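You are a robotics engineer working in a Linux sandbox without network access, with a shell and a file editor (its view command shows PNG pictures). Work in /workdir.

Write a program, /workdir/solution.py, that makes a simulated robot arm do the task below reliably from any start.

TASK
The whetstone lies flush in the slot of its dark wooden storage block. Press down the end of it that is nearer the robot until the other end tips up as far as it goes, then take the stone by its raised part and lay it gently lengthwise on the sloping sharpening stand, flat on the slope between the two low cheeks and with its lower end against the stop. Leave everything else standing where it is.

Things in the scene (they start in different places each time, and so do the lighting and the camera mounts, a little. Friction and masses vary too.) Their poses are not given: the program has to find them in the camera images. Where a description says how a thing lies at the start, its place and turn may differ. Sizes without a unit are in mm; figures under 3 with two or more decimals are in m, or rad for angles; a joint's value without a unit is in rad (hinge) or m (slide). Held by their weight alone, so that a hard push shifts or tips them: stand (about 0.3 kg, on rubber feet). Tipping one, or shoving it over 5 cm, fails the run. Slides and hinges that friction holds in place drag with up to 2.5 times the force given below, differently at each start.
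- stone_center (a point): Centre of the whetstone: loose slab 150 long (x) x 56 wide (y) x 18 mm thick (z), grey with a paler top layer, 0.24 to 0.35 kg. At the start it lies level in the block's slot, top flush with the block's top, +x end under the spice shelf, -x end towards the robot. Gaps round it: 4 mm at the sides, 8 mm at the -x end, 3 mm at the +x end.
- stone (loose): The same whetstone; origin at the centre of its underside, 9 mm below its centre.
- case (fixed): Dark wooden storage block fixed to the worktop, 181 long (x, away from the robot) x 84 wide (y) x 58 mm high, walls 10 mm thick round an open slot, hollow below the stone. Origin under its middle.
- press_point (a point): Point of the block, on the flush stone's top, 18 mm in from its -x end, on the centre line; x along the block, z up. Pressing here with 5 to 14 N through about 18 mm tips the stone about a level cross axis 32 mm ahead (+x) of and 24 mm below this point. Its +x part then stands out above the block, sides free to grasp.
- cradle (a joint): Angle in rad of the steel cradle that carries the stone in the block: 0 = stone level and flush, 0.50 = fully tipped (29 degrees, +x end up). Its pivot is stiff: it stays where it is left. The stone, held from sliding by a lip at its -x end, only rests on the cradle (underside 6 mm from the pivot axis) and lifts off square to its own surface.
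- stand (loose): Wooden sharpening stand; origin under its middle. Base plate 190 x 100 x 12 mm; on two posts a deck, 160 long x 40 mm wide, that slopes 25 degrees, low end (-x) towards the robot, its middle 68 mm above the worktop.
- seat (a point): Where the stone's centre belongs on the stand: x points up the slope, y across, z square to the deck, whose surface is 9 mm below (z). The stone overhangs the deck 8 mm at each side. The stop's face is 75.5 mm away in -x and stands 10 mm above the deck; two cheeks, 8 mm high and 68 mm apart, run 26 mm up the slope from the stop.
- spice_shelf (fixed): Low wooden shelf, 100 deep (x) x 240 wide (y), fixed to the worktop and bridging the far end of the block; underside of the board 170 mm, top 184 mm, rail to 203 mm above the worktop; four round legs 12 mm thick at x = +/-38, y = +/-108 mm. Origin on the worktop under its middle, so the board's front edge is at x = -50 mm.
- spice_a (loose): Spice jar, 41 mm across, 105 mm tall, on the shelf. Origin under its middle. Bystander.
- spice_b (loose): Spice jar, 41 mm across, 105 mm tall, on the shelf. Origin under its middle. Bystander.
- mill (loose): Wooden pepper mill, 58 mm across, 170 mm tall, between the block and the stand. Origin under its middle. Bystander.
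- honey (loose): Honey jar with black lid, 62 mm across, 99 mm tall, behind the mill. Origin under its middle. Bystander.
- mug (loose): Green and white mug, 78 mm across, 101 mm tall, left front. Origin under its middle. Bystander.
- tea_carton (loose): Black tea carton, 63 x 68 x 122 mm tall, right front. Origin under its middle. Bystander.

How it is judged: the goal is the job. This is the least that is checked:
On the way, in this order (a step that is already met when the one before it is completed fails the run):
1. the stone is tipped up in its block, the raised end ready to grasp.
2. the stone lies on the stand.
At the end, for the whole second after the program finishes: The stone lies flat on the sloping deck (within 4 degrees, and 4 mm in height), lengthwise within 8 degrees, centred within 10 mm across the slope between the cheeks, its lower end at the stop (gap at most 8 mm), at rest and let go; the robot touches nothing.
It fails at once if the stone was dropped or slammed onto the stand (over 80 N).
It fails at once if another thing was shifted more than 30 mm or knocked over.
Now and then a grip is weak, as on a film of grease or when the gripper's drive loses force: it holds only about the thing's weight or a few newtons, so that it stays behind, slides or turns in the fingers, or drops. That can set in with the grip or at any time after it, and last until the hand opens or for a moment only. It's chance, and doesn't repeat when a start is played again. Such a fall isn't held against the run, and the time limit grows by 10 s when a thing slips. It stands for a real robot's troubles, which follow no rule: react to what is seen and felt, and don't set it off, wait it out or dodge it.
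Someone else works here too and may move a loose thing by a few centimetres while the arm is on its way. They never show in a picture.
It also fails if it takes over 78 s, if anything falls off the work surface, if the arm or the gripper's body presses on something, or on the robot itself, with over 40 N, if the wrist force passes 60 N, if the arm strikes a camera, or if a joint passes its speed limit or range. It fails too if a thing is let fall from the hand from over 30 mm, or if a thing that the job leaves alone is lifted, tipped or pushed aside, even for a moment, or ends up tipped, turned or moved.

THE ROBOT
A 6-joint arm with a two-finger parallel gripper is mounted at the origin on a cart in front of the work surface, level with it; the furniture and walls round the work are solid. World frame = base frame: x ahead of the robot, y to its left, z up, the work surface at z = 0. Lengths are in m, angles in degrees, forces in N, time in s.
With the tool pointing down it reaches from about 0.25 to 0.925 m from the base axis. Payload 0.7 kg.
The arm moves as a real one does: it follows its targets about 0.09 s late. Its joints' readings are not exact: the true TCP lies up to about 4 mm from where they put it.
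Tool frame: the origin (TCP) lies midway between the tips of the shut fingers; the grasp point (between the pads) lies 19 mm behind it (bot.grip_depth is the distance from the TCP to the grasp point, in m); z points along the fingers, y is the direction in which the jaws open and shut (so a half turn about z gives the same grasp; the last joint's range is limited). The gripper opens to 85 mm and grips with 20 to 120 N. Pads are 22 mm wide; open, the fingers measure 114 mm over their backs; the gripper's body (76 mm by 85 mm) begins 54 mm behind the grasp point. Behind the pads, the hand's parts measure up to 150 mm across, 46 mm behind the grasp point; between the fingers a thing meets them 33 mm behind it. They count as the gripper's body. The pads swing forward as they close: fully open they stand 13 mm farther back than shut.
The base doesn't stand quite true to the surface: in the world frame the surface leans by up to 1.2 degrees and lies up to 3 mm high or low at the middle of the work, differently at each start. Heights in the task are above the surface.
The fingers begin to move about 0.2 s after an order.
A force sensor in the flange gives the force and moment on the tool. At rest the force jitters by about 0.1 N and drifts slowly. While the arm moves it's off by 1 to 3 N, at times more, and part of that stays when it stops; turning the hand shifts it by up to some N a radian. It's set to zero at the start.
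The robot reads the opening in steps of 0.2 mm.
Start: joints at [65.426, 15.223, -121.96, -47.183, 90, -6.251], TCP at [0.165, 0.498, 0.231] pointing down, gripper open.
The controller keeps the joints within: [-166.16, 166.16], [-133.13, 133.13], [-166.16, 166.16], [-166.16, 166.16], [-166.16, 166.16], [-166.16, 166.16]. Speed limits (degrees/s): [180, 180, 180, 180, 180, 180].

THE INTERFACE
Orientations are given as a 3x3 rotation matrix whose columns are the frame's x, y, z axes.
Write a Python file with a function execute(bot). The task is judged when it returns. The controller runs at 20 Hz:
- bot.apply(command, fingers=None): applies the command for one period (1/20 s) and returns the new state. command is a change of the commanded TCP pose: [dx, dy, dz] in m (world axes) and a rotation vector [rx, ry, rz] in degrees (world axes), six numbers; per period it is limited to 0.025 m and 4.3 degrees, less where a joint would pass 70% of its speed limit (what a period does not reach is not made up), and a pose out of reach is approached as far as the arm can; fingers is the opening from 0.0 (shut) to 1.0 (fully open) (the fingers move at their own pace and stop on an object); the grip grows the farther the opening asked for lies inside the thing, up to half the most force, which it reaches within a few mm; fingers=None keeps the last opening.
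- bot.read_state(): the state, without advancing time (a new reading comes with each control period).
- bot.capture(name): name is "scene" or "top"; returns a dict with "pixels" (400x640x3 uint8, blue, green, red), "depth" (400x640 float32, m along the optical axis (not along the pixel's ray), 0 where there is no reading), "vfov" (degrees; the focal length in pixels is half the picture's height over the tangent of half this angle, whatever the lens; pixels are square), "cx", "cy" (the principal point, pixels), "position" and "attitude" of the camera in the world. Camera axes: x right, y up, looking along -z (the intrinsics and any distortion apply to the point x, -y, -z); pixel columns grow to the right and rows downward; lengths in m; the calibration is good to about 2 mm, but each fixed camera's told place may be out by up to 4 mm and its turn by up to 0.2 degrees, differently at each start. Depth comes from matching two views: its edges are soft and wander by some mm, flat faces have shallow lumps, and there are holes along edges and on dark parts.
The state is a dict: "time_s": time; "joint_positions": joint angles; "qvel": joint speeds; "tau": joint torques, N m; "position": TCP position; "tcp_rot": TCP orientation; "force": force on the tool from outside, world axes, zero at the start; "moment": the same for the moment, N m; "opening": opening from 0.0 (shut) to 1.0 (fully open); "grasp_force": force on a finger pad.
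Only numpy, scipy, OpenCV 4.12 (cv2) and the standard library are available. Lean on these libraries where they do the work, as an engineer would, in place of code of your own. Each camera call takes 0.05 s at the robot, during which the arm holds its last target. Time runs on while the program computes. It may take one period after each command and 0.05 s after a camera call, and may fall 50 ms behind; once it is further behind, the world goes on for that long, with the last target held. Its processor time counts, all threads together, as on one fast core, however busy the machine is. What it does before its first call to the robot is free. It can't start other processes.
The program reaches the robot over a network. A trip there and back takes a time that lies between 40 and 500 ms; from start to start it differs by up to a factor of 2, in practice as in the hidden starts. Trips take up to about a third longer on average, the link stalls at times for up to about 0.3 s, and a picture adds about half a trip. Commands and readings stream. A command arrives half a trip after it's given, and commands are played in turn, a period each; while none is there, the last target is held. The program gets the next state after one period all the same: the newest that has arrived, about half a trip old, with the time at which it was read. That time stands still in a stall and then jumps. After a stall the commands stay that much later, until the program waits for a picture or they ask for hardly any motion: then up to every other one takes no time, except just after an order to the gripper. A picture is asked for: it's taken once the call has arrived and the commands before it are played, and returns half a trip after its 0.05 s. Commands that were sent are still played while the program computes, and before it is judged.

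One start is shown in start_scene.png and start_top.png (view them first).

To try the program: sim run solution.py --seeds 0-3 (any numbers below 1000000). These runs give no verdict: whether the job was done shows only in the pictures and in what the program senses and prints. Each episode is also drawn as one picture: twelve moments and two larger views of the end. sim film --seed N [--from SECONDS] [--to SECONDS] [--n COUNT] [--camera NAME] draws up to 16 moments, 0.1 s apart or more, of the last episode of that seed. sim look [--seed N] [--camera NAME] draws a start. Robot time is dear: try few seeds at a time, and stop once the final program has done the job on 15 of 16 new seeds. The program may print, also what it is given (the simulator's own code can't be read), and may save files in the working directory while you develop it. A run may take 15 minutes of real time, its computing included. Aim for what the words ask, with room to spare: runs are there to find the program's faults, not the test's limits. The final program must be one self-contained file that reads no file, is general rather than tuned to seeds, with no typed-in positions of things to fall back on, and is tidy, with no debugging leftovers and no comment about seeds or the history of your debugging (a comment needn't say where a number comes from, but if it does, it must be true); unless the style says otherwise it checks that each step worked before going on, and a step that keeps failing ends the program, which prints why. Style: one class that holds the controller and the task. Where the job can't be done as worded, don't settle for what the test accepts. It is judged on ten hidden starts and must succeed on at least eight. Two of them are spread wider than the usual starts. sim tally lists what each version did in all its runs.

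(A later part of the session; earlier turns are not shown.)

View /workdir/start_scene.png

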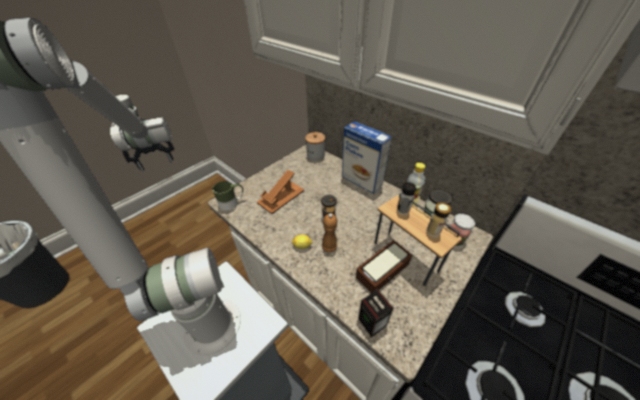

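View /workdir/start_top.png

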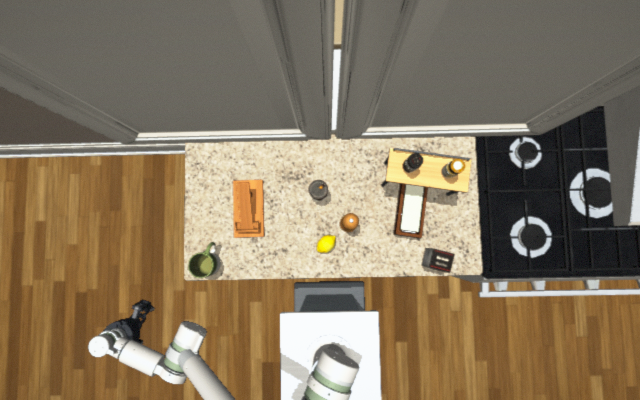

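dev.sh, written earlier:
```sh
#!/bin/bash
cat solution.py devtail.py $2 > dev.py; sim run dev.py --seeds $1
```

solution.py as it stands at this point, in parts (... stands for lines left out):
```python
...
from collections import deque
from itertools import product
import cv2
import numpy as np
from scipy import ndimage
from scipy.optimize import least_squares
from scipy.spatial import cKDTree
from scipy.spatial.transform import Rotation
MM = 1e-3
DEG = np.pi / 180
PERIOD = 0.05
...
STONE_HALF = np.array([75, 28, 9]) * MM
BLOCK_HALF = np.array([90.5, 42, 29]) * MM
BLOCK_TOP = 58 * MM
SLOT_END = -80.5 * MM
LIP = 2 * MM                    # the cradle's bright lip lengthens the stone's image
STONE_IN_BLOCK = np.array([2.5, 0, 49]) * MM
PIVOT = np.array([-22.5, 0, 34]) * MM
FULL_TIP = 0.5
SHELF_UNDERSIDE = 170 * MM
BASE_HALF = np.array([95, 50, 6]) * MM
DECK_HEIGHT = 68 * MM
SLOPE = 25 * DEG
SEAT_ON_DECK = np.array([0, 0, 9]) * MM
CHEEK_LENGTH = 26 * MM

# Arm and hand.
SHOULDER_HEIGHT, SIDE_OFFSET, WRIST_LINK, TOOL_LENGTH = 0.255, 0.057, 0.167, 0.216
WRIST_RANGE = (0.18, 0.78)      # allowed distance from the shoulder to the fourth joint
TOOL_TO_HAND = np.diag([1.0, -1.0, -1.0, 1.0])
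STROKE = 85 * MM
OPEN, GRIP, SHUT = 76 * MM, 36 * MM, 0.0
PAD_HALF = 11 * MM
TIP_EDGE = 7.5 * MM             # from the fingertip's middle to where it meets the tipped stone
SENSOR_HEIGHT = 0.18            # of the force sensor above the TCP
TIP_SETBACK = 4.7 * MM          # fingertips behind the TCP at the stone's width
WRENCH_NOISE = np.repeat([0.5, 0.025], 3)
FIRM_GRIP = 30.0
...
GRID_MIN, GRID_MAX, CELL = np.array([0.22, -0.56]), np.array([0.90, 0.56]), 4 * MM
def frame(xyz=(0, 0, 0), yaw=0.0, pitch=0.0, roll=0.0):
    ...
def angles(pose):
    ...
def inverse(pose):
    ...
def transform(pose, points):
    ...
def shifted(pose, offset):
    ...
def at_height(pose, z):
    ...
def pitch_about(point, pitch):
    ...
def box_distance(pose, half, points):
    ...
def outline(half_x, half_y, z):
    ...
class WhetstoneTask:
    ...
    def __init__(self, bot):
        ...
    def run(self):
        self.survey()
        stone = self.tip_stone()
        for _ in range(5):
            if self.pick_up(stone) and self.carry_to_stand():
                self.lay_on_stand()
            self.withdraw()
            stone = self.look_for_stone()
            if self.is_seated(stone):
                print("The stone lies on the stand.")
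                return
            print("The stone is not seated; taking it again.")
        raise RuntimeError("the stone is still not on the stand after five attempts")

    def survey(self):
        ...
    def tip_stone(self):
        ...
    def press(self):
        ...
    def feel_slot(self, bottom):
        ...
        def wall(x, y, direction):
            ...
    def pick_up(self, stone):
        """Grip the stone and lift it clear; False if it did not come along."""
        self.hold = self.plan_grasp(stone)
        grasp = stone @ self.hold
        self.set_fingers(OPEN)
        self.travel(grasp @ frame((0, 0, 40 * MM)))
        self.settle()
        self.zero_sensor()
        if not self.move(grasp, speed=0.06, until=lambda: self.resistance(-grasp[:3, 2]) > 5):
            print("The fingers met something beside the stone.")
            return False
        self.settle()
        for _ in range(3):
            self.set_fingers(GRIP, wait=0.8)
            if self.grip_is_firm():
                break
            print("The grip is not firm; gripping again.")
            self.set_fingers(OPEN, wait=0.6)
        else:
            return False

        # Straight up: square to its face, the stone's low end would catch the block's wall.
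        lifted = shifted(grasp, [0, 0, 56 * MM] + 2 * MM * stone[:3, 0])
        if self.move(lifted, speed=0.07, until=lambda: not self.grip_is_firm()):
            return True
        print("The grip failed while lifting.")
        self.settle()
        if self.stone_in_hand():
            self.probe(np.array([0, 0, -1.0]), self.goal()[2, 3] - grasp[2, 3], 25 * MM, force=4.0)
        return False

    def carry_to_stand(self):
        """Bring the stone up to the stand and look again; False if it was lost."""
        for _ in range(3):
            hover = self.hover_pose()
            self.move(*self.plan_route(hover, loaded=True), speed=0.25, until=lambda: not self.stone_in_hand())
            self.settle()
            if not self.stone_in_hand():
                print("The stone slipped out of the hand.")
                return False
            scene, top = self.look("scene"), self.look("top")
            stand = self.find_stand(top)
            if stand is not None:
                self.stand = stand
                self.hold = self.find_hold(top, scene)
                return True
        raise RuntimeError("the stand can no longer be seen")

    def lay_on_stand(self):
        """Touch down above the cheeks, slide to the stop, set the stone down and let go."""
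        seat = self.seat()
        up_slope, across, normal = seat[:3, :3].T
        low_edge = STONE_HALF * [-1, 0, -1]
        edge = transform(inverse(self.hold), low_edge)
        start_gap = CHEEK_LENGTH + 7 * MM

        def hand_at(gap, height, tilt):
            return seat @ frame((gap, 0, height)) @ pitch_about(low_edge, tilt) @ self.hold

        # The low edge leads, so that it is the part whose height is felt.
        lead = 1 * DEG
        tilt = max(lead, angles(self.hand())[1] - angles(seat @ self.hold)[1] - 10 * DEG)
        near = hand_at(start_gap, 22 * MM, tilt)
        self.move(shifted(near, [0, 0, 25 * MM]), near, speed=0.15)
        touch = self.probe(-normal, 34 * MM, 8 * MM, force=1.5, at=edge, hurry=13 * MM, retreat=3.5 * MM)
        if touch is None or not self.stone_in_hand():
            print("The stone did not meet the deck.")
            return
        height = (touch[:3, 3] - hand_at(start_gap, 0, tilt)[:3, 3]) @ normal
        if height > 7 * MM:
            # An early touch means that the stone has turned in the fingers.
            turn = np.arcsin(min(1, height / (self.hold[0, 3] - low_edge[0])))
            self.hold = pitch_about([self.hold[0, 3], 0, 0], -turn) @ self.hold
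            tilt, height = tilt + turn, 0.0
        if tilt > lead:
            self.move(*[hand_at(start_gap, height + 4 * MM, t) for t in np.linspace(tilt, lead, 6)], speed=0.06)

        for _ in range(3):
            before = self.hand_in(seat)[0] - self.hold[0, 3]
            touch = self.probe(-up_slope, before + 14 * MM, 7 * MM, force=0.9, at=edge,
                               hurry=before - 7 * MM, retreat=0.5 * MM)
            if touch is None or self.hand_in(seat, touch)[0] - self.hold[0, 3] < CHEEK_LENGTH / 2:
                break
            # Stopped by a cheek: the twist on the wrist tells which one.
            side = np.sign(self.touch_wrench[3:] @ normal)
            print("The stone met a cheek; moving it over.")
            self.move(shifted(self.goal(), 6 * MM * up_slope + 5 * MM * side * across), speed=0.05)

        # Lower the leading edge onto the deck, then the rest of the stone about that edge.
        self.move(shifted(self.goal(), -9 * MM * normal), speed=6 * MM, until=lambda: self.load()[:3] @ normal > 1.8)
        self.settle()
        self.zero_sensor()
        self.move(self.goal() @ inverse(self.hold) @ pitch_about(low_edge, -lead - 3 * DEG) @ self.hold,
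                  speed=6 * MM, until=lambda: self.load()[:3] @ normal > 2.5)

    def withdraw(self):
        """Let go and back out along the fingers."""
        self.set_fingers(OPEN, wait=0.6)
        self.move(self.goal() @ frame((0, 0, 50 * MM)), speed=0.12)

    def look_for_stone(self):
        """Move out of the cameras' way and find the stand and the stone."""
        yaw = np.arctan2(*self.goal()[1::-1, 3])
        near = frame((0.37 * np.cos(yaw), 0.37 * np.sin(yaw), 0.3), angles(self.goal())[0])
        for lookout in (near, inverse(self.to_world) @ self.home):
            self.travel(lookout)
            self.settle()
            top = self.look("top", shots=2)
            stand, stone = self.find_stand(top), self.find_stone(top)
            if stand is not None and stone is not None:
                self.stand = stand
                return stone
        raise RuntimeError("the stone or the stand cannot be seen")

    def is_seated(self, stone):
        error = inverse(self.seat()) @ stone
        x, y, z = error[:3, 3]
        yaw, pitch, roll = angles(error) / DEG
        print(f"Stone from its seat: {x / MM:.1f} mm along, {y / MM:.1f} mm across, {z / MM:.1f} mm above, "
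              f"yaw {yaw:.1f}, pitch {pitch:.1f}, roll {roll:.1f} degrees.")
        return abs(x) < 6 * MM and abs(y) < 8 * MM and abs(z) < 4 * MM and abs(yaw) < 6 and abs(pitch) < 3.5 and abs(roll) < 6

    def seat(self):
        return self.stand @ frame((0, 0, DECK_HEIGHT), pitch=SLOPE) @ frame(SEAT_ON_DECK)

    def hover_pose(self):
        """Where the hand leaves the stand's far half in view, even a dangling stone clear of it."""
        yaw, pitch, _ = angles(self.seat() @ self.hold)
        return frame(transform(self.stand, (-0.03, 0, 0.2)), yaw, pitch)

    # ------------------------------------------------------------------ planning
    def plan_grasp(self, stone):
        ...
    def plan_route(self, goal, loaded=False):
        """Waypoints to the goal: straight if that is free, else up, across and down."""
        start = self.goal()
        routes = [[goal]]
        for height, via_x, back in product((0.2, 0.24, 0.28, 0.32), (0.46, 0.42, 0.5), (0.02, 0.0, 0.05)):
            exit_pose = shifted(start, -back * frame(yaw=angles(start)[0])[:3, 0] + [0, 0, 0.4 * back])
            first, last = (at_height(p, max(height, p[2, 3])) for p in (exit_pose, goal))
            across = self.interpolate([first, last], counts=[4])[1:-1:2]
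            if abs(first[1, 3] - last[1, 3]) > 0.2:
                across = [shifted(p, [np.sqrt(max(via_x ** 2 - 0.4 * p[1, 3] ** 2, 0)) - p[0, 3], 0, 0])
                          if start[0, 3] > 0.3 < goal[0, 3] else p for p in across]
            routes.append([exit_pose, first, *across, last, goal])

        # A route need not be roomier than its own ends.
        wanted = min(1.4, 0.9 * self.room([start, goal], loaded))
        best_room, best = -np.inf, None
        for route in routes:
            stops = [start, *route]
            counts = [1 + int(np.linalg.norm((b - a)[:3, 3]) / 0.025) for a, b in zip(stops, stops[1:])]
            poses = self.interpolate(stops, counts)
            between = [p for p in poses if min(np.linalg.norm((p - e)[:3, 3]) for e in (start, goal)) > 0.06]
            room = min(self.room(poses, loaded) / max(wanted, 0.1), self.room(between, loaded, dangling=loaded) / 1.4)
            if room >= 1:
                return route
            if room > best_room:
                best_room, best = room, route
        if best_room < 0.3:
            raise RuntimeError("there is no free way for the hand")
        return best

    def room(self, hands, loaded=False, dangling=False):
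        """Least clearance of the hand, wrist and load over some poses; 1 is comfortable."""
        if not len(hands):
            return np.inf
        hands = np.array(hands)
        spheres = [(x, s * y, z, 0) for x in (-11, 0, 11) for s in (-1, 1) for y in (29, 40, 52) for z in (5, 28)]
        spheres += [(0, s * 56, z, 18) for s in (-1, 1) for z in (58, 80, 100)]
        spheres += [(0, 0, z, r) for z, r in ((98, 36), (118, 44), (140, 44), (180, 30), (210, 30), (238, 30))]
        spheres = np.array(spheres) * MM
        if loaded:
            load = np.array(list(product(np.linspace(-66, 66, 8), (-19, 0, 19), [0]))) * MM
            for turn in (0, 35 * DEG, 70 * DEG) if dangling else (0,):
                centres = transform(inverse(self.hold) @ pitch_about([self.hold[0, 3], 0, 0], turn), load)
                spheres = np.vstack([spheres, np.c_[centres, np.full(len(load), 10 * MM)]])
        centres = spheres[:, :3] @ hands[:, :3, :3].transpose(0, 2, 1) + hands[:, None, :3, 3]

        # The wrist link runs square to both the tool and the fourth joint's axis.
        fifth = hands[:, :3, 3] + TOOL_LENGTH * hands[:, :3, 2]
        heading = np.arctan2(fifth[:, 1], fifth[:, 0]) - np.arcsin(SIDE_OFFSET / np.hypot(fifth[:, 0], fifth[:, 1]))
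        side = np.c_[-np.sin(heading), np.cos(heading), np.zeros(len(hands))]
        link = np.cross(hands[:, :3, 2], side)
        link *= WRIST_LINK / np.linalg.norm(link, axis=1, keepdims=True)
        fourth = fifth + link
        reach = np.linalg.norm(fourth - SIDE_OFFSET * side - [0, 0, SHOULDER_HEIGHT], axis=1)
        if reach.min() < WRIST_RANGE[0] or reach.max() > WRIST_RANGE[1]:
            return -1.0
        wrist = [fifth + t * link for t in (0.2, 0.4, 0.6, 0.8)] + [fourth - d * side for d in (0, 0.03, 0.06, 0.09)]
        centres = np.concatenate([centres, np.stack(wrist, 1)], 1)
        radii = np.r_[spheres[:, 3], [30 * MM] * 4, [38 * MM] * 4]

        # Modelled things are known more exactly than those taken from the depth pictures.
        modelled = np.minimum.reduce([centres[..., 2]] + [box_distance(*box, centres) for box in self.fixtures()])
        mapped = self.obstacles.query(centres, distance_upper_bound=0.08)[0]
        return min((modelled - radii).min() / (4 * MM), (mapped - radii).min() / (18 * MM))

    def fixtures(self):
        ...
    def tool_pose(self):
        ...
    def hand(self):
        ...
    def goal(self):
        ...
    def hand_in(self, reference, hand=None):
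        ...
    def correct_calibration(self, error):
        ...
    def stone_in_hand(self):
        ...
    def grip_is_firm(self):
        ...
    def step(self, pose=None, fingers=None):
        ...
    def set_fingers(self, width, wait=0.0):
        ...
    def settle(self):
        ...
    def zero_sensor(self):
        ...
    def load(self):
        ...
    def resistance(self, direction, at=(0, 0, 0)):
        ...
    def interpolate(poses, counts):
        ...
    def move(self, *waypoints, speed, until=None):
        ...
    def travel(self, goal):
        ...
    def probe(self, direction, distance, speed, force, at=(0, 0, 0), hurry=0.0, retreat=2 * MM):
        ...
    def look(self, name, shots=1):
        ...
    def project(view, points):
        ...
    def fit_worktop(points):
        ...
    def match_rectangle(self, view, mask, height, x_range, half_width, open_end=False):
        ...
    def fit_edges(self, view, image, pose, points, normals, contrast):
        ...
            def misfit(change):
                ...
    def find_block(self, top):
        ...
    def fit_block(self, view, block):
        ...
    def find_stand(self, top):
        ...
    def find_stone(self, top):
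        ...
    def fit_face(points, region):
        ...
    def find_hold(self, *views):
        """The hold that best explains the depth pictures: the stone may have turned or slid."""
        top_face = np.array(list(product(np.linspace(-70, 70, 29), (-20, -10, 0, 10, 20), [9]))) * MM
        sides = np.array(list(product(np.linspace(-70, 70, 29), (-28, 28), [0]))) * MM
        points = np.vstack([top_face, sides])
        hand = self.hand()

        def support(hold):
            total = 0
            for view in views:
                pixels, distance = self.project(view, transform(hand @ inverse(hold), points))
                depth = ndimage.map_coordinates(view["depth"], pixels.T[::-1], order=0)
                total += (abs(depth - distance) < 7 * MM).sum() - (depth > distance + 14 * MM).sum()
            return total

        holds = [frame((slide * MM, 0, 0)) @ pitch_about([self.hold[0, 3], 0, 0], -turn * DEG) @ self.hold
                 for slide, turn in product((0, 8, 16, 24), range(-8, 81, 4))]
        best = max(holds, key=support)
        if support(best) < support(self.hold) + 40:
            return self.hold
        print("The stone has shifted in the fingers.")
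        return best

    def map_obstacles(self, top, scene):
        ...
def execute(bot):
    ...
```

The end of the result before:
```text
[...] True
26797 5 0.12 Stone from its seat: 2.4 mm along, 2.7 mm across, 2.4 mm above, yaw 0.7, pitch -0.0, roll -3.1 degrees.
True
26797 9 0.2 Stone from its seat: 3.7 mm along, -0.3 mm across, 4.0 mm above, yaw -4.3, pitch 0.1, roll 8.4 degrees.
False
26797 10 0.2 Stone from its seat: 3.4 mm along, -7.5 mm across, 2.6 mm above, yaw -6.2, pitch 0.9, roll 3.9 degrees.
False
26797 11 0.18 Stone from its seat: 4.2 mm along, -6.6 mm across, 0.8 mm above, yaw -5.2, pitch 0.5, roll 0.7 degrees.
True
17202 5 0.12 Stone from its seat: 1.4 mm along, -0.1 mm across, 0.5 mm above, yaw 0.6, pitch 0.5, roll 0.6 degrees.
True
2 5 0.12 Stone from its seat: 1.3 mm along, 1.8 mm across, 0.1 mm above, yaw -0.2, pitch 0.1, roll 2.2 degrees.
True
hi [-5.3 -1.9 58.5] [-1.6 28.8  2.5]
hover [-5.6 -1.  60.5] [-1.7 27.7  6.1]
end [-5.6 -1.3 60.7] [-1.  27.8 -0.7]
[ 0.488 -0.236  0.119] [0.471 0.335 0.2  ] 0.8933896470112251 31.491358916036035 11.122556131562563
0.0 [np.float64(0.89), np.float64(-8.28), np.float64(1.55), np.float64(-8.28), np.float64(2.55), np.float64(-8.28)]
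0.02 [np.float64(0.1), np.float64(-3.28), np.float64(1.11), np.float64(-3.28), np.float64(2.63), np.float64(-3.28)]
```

```bash
cd /workdir; cat > ed.py <<'E'
s=open('solution.py').read()
def rep(a,b):
    global s
    assert s.count(a)==1,(s.count(a),a)
    s=s.replace(a,b)
def span(a,b,new):
    global s
    i=s.index(a);j=s.index(b,i);s=s[:i]+new+s[j:]
def save(): open('solution.py','w').write(s)
E
python3 - <<'E'
exec(open('ed.py').read())
rep("(0.02, 0.0, 0.05)","(0.028, 0.0, 0.05)")
rep('''            if self.pick_up(stone) and self.carry_to_stand():
                self.lay_on_stand()
''','''            if self.pick_up(stone) and self.carry_to_stand() and self.touch_down():
                self.slide_to_stop()
                self.set_down()
''')
span("    def carry_to_stand","    def withdraw",'''    def carry_to_stand(self):
        """Bring the stone just above the deck, wherever that is by now; False if it was lost."""
        for _ in range(4):
            self.move(*self.plan_route(self.hover_pose(), loaded=True), speed=0.25, until=lambda: not self.stone_in_hand())
            self.settle()
            scene, top = self.look("scene"), self.look("top")
            if not self.stone_in_hand():
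                print("The stone slipped out of the hand.")
                return False
            stand = self.find_stand(top)
            if stand is None:
                continue
            self.stand = stand
            self.hold = self.find_hold(top, scene)
            near = self.hand_over_deck(START_GAP, 24 * MM, self.landing_tilt())
            self.move(shifted(near, [0, 0, 25 * MM]), near, speed=0.15)
            stand = self.find_stand(self.look("top"))
            if stand is None or np.linalg.norm((stand - self.stand)[:3, 3]) < 10 * MM:
                return True
            print("The stand has been moved; looking again.")
        raise RuntimeError("the stand cannot be found at rest")

    def touch_down(self):
        """Feel the deck above the cheeks with the stone's low edge, and hover just over it."""
        normal, tilt = self.seat()[:3, 2], self.landing_tilt()
        touch = self.probe(-normal, 38 * MM, 8 * MM, force=1.5, at=self.low_edge(), hurry=15 * MM, retreat=SLIDE_HEIGHT)
        if touch is None or not self.stone_in_hand():
            print("The stone did not meet the deck.")
            return False
        height = (touch - self.hand_over_deck(START_GAP, 0, tilt))[:3, 3] @ normal
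        if height > 7 * MM:
            print("An early touch: the stone has turned in the fingers.")
            turn = np.arcsin(min(1, (height - 2 * MM) / (self.hold[0, 3] - LOW_EDGE[0])))
            self.hold = self.turned_hold(turn)
            tilt, height = tilt + turn, 2 * MM
        if tilt > LEAD:
            self.move(*[self.hand_over_deck(START_GAP, height + SLIDE_HEIGHT, t) for t in np.linspace(tilt, LEAD, 6)],
                      speed=0.06)
        return True

    def slide_to_stop(self):
        """Move the stone down the slope, between the cheeks, until it meets the stop."""
        seat = self.seat()
        up_slope, across, normal = seat[:3, :3].T
        sidestep = None
        for _ in range(4):
            gap = self.hand_in(seat, self.hand() @ inverse(self.hold))[0]
            touch = self.probe(-up_slope, gap + 14 * MM, 7 * MM, force=0.9, at=self.low_edge(),
                               hurry=gap - 7 * MM, retreat=0.5 * MM)
            if touch is None or not self.stone_in_hand():
                return
            gap = self.hand_in(seat, touch @ inverse(self.hold))[0]
            if gap < 7 * MM:
                return
            if abs(gap - CHEEK_LENGTH + 2 * MM) < 6 * MM and self.grip_is_firm():
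                # The twist on the wrist hints at which cheek; if that was wrong, try the other side.
                print("The stone met a cheek; moving it over.")
                sidestep = -2 * sidestep if sidestep else np.copysign(4.5 * MM, self.touch_wrench[3:] @ normal)
                self.move(shifted(self.goal(), 6 * MM * up_slope + np.clip(sidestep, -9 * MM, 9 * MM) * across), speed=0.05)
            else:
                self.move(shifted(self.goal(), 1.5 * MM * normal), speed=0.05)

    def set_down(self):
        """Lower the leading edge onto the deck, then the rest of the stone about that edge."""
        normal = self.seat()[:3, 2]
        self.move(shifted(self.goal(), -10 * MM * normal), speed=6 * MM, until=lambda: self.load()[:3] @ normal > 1.8)
        self.settle()
        self.zero_sensor()
        self.move(self.goal() @ inverse(self.hold) @ pitch_about(LOW_EDGE, -LEAD - 3 * DEG) @ self.hold,
                  speed=6 * MM, until=lambda: self.load()[:3] @ normal > 2.5)

''')
span("    def is_seated","    def seat(",'''    def is_seated(self, stone):
        error = inverse(self.seat()) @ stone
        gap, aside, height = (transform(error, LOW_EDGE) - LOW_EDGE) / MM
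        yaw, pitch, roll = angles(error) / DEG
        print(f"The stone's low end is {gap:.1f} mm from the stop, {aside:.1f} mm aside and {height:.1f} mm "
              f"above the deck; yaw {yaw:.1f}, pitch {pitch:.1f}, roll {roll:.1f} degrees.")
        return abs(gap) < 6 and abs(aside) < 8 and abs(height) < 5.5 and abs(yaw) < 6 and abs(pitch) < 3 and abs(roll) < 10

''')
rep('''    def hover_pose(self):''','''    def low_edge(self):
        return transform(inverse(self.hold), LOW_EDGE)

    def turned_hold(self, turn):
        """The hold after the stone's low end has swung down between the pads."""
        return pitch_about([self.hold[0, 3], 0, 0], -turn) @ self.hold

    def hand_over_deck(self, gap, height, tilt):
        """The hand pose that puts the stone's low edge this far from the stop and the deck."""
        return self.seat() @ frame((gap, 0, height)) @ pitch_about(LOW_EDGE, tilt) @ self.hold

    def landing_tilt(self):
        """The stone's tilt to the deck as it lands: a dangling stone is levelled only after that."""
        return max(LEAD, angles(self.hand() @ inverse(self.hold))[1] - SLOPE - 8 * DEG)

    def hover_pose(self):''')
rep("CHEEK_LENGTH = 26 * MM\n",'''CHEEK_LENGTH = 26 * MM

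# Laying the stone: its low edge leads, touches down clear of the cheeks and slides to the stop.
LOW_EDGE = STONE_HALF * [-1, 0, -1]
LEAD = 1 * DEG
START_GAP = CHEEK_LENGTH + 8 * MM
SLIDE_HEIGHT = 3.5 * MM
''')
rep("transform(inverse(self.hold) @ pitch_about([self.hold[0, 3], 0, 0], turn), load)","transform(inverse(self.turned_hold(turn)), load)")
rep("pitch_about([self.hold[0, 3], 0, 0], -turn * DEG) @ self.hold\n","self.turned_hold(turn * DEG)\n")
rep('''        self.hold = self.plan_grasp(stone)
''','''        # Depth gives the roll of so narrow a face only to some degrees, and the pads square it up.
        yaw, pitch, roll = angles(stone)
        stone = frame(stone[:3, 3], yaw, pitch, roll if abs(roll) > 10 * DEG else 0)
        if stone[2, 3] < STONE_HALF[2] + 4 * MM and abs(pitch) < 3 * DEG:
            stone = frame((*stone[:2, 3], STONE_HALF[2]), yaw)
        self.hold = self.plan_grasp(stone)
''')
save()
E
./dev.sh 8-15
```

```text
seed 8: ran (54.15 s, 0.72 s of it while the program computed)
  peaks (forces smoothed over 0.04 s; joint_speed as a share of its limit): {'wrist_N': 23.82, 'joint_speed': 0.57}; upsets: ['stand was moved 16 mm at 22.1 s']
  printed:
    LOG 46437
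      stand (array([451.5, 246.4]), -3.7) t 0.0
      cal [ 0.   0.  -0.5] t 5.5
      cal [-2.3  1.7  0. ] t 13.1
    Tipped the stone by 30 degrees.
      grasp [ 31.   0. -14.] [ 0. -8.  0.] room 1.25 stone [ 438. -193.   59.] [-20.  29.   0.] t 13.6
      stand (array([451.2, 247.1]), -4.0) t 21.3
      stand None t 22.8
      touch [34.2  0.4 -0.5] [-1.02 -0.72  4.06 -0.05  0.34  0.07] t 25.6
      touch [28.8  0.2  4.8] [ 1.56 -0.3  -2.17 -0.01 -0.31  0.06] t 26.6
    The stone met a cheek; moving it over.
      touch [25.1  4.   3.7] [ 2.44 -0.16  0.75 -0.02 -0.42  0.06] t 28.3
    The stone met a cheek; moving it over.
      touch [22.3 -4.6  3.9] [ 3.22 -1.62  1.54 -0.1  -0.47  0.14] t 29.9
    The stone met a cheek; moving it over.
      touch [24.8  5.7  5.4] [ 3.1   0.84 -0.52  0.09 -0.4  -0.02] t 31.6
    The stone met a cheek; moving it over.
      release [26.8 -0.4  2.4] [ 0.   0.8 -0. ] t 33.0
      stand (array([454.7, 265.9]), -6.2) t 35.5
    The stone's low end is 24.2 mm from the stop, -21.7 mm aside and 0.6 mm above the deck; yaw 2.0, pitch 0.1, roll -3.2 degrees.
    The stone is not seated; taking it again.
      grasp [ -1.   0. -10.] [ 0. -8.  0.] room 1.01 stone [470. 246.  87.] [-4. 25.  0.] t 35.5
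      stand (array([454. , 266.7]), -6.6) t 41.4
      stand None t 42.8
      touch [34.2  0.3  2.2] [-0.11 -0.06  1.5  -0.05  0.16  0.05] t 45.2
      touch [0.9 0.3 6.2] [ 1.68 -0.16  0.12 -0.03 -0.18  0.02] t 48.1
      release [0.9 0.7 1.6] [ 0.   0.8 -0.1] t 49.8
      stand (array([453.4, 266.1]), -6.2) t 52.3
    The stone's low end is 0.9 mm from the stop, 2.0 mm aside and 1.8 mm above the deck; yaw -0.1, pitch -1.0, roll -1.6 degrees.
    The stone lies on the stand.
seed 9: ran (35.93 s, 0.7 s of it while the program computed)
  peaks (forces smoothed over 0.04 s; joint_speed as a share of its limit): {'wrist_N': 30.05, 'joint_speed': 0.44}; upsets: ['stand was moved 22 mm at 21.4 s']
  printed:
    LOG 54989
      stand (array([ 485. , -276.4]), 11.9) t 0.0
      cal [ 0.   0.  -1.7] t 4.5
      cal [-3.3  0.5  0. ] t 11.9
    Tipped the stone by 30 degrees.
      grasp [ 31.   0. -14.] [ 0. -8.  0.] room 1.25 stone [426. 256.  59.] [ 4. 29.  0.] t 12.4
      stand (array([ 484.9, -276.9]), 12.3) t 20.6
      stand None t 22.1
      touch [34.2  0.2  8.6] [-0.12  0.03  2.03  0.09  0.22 -0.07] t 23.8
    An early touch: the stone has turned in the fingers.
      touch [15.4 -0.1  7.6] [ 0.92 -0.06  2.9   0.01 -0.17  0.01] t 25.8
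      touch [12.6 -0.2  7.6] [ 0.69 -2.34 -8.32 -0.41 -0.26  0.02] t 26.7
      probe none
      release [-11.7   0.2   7.8] [-0.1  1.  -0. ] t 31.6
      stand (array([ 466.1, -287.4]), 11.6) t 34.2
    The stone's low end is 1.3 mm from the stop, 4.4 mm aside and -0.0 mm above the deck; yaw 0.8, pitch -0.4, roll 2.1 degrees.
    The stone lies on the stand.
seed 10: ran (37.29 s, 0.55 s of it while the program computed)
  peaks (forces smoothed over 0.04 s; joint_speed as a share of its limit): {'wrist_N': 32.93, 'joint_speed': 0.5}
  printed:
    LOG 58990
      stand (array([494.6, 242.2]), 9.7) t 0.0
      cal [0.  0.  0.2] t 5.9
      cal [0.2 1.6 0. ] t 13.9
    Tipped the stone by 31 degrees.
      grasp [ 31.   0. -14.] [ 0. -8.  0.] room 1.25 stone [ 567. -227.   59.] [-10.  29.   0.] t 14.4
      stand (array([494.4, 242.5]), 9.5) t 22.4
      stand None t 23.8
      touch [34.2  0.3  2.5] [ 0.36 -0.52  1.47 -0.03  0.22  0.03] t 26.2
      touch [35.8  0.4  4.6] [ 0.41 -0.01 -1.48  0.03 -0.17 -0.01] t 26.6
      touch [-3.7  0.3  8. ] [ 1.85  0.84  0.78 -0.02 -0.18  0.03] t 30.8
      release [-3.   0.8  4.3] [ 0.  -2.3  0. ] t 32.9
      stand (array([492.9, 241.9]), 9.7) t 35.5
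    The stone's low end is 1.6 mm from the stop, 0.6 mm aside and -1.3 mm above the deck; yaw -0.4, pitch 1.6, roll 0.0 degrees.
    The stone lies on the stand.
seed 11: ran (35.26 s, 0.68 s of it while the program computed)
  peaks (forces smoothed over 0.04 s; joint_speed as a share of its limit): {'wrist_N': 23.26, 'joint_speed': 0.52}
  printed:
    LOG 44747
      stand (array([516.2, 153.1]), -10.7) t 0.0
      cal [ 0.   0.  -0.3] t 5.8
      cal [2.9 4.1 0. ] t 13.5
    Tipped the stone by 30 degrees.
      grasp [ 31.   0. -14.] [ 0. -8.  0.] room 1.25 stone [ 459. -320.   59.] [-11.  29.   0.] t 14.1
      stand (array([516. , 153.5]), -10.8) t 22.2
      stand None t 23.7
      touch [34.2  0.3  3. ] [ 0.48 -0.87  2.71 -0.09  0.27  0.04] t 26.0
      touch [-0.4  0.3  7. ] [ 1.44  0.4   0.3  -0.03 -0.19  0.  ] t 29.1
      release [-1.5  1.8  2.5] [ 0.   0.1 -0. ] t 30.9
      stand (array([515.1, 153.5]), -10.4) t 33.4
    The stone's low end is 2.2 mm from the stop, 1.4 mm aside and -2.1 mm above the deck; yaw -0.1, pitch 1.5, roll -3.9 degrees.
    The stone lies on the stand.
seed 12: ran (13.94 s, 0.42 s of it while the program computed)
  peaks (forces smoothed over 0.04 s; joint_speed as a share of its limit): {'wrist_N': 25.62, 'joint_speed': 0.44}
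  printed:
    LOG 28767
      stand (array([ 449. , -131.8]), -11.2) t 0.0
      cal [0. 0. 4.] t 4.2
      cal [-2.3  0.8  0. ] t 11.8
    Tipped the stone by 30 degrees.
      grasp [ 31.   0. -14.] [ 0. -8.  0.] room 1.25 stone [417. 243.  59.] [12. 29.  0.] t 12.3
    Stopped: there is no free way for the hand
seed 13: ran (69.29 s, 0.93 s of it while the program computed)
  peaks (forces smoothed over 0.04 s; joint_speed as a share of its limit): {'wrist_N': 32.89, 'joint_speed': 0.7}; upsets: ['stand was moved 32 mm at 28.9 s']
  printed:
    LOG 61372
      stand (array([ 487.4, -169.2]), -14.3) t 0.0
      cal [0. 0. 4.] t 4.2
      cal [-2.5  1.8  0. ] t 12.1
    Tipped the stone by 30 degrees.
      grasp [ 31.   0. -14.] [ 0. -8.  0.] room 1.25 stone [455. 179.  59.] [ 1. 29.  0.] t 12.6
    The grip failed while lifting.
      touch [-110.   329.4   33. ] [ 1.79 -0.73  7.99  0.11 -0.07  0.03] t 16.3
      release [-110.   329.4   33. ] [13.1  4.4  6.2] t 16.3
      stand (array([ 487.3, -169.2]), -14.3) t 18.9
    The stone's low end is -106.4 mm from the stop, 312.5 mm aside and 27.3 mm above the deck; yaw 12.6, pitch 4.8, roll 1.7 degrees.
    The stone is not seated; taking it again.
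      grasp [ 31.   0. -14.] [ 0. -8.  0.] room 1.6 stone [455. 178.  60.] [ 0. 29.  0.] t 18.9
    The grip is not firm; gripping again.
      stand (array([ 469.4, -196. ]), -14.2) t 29.8
    The stone has shifted in the fingers.
      stand None t 31.2
      touch [33.5 -0.9  5.5] [-1.74  0.92  4.42  0.04  0.44 -0.02] t 34.3
      probe none
      release [-13.7  -3.7  10. ] [-0.1  1.1 -0.1] t 42.0
      stand (array([ 471.2, -197.1]), -14.3) t 44.8
      stand (array([ 471.3, -197.2]), -14.3) t 47.6
    The stone's low end is -113.9 mm from the stop, -5.3 mm aside and 11.6 mm above the deck; yaw 0.2, pitch -0.4, roll 0.5 degrees.
    The stone is not seated; taking it again.
      grasp [ -1.   0. -14.] [  0. -16.   0.] room 2.25 stone [ 362. -174.   38.] [-14.  25.   0.] t 47.6
      stand (array([ 471.4, -197.4]), -14.4) t 55.2
      stand None t 56.6
      touch [34.1 -0.8  3.1] [-1.91  0.39  5.7   0.17  0.34  0.03] t 59.4
      touch [ 2.4 -0.9 10.8] [ 1.69  0.98  1.29  0.04 -0.21 -0.01] t 62.3
      release [ 2.2 -1.6 10.6] [ 0.  -2.5 -0. ] t 64.4
      stand (array([ 470.4, -197.2]), -14.8) t 67.5
    The stone's low end is 2.4 mm from the stop, -5.2 mm aside and 1.6 mm above the deck; yaw 0.1, pitch 0.7, roll -2.9 degrees.
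    The stone lies on the stand.
seed 14: ran (29.77 s, 0.87 s of it while the program computed)
  peaks (forces smoothed over 0.04 s; joint_speed as a share of its limit): {'wrist_N': 28.91, 'joint_speed': 0.7}
  printed:
    LOG 38238
      stand (array([ 493.4, -152.9]), 6.3) t 0.0
      cal [ 0.   0.  -4.3] t 4.6
      cal [ 1.1 -0.6  0. ] t 12.0
    Tipped the stone by 30 degrees.
      grasp [ 31.   0. -14.] [ 0. -8.  0.] room 1.25 stone [442. 155.  59.] [25. 29. -0.] t 12.5
    The grip failed while lifting.
      touch [-18.1 312.   -6.1] [ 5.45  0.91  2.61  0.22 -0.84 -0.01] t 16.9
      release [-18.1 312.1  -6.5] [16.6  5.1  7.9] t 16.9
      stand (array([ 493.4, -153. ]), 6.3) t 20.6
    The stone's low end is 19.7 mm from the stop, 301.7 mm aside and -14.5 mm above the deck; yaw 17.3, pitch 4.4, roll 7.9 degrees.
    The stone is not seated; taking it again.
      grasp [ -1.   0. -14.] [ 0. -8.  0.] room 1.34 stone [472. 169.  75.] [26. 28.  0.] t 20.6
    Stopped: there is no free way for the hand
seed 15: ran (37.96 s, 0.61 s of it while the program computed)
  peaks (forces smoothed over 0.04 s; joint_speed as a share of its limit): {'wrist_N': 24.94, 'joint_speed': 0.65}
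  printed:
    LOG 43422
      stand (array([470.3,  56.8]), -4.5) t 0.0
      cal [ 0.   0.  -4.4] t 5.7
      cal [-0.4  2.6  0. ] t 14.2
    Tipped the stone by 30 degrees.
      grasp [ 31.   0. -14.] [ 0. -8.  0.] room 1.25 stone [ 559. -171.   59.] [-13.  29.   0.] t 14.7
      stand (array([469.6,  57.1]), -4.6) t 21.8
      stand None t 23.3
      touch [34.2  0.3  2.2] [ 0.16 -0.03  3.09 -0.    0.29  0.02] t 25.7
      touch [0.2 0.3 6.2] [ 1.57 -0.22  0.49  0.02 -0.18 -0.01] t 28.9
      release [2.1 1.  1.8] [-0.  -0.5 -0. ] t 31.0
      stand (array([469.8,  57. ]), -4.7) t 33.4
      stand (array([470.7,  56.9]), -4.6) t 36.0
    The stone's low end is 1.3 mm from the stop, 3.1 mm aside and 0.1 mm above the deck; yaw -0.4, pitch -0.3, roll 2.8 degrees.
    The stone lies on the stand.
seed 8 drawn, picture: /workdir/pics/film_26_8.png
seed 9 drawn, picture: /workdir/pics/film_26_9.png
seed 10 drawn, picture: /workdir/pics/film_26_10.png
seed 11 drawn, picture: /workdir/pics/film_26_11.png
seed 12 drawn, picture: /workdir/pics/film_26_12.png
seed 13 drawn, picture: /workdir/pics/film_26_13.png
seed 14 drawn, picture: /workdir/pics/film_26_14.png
seed 15 drawn, picture: /workdir/pics/film_26_15.png
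8 run
```

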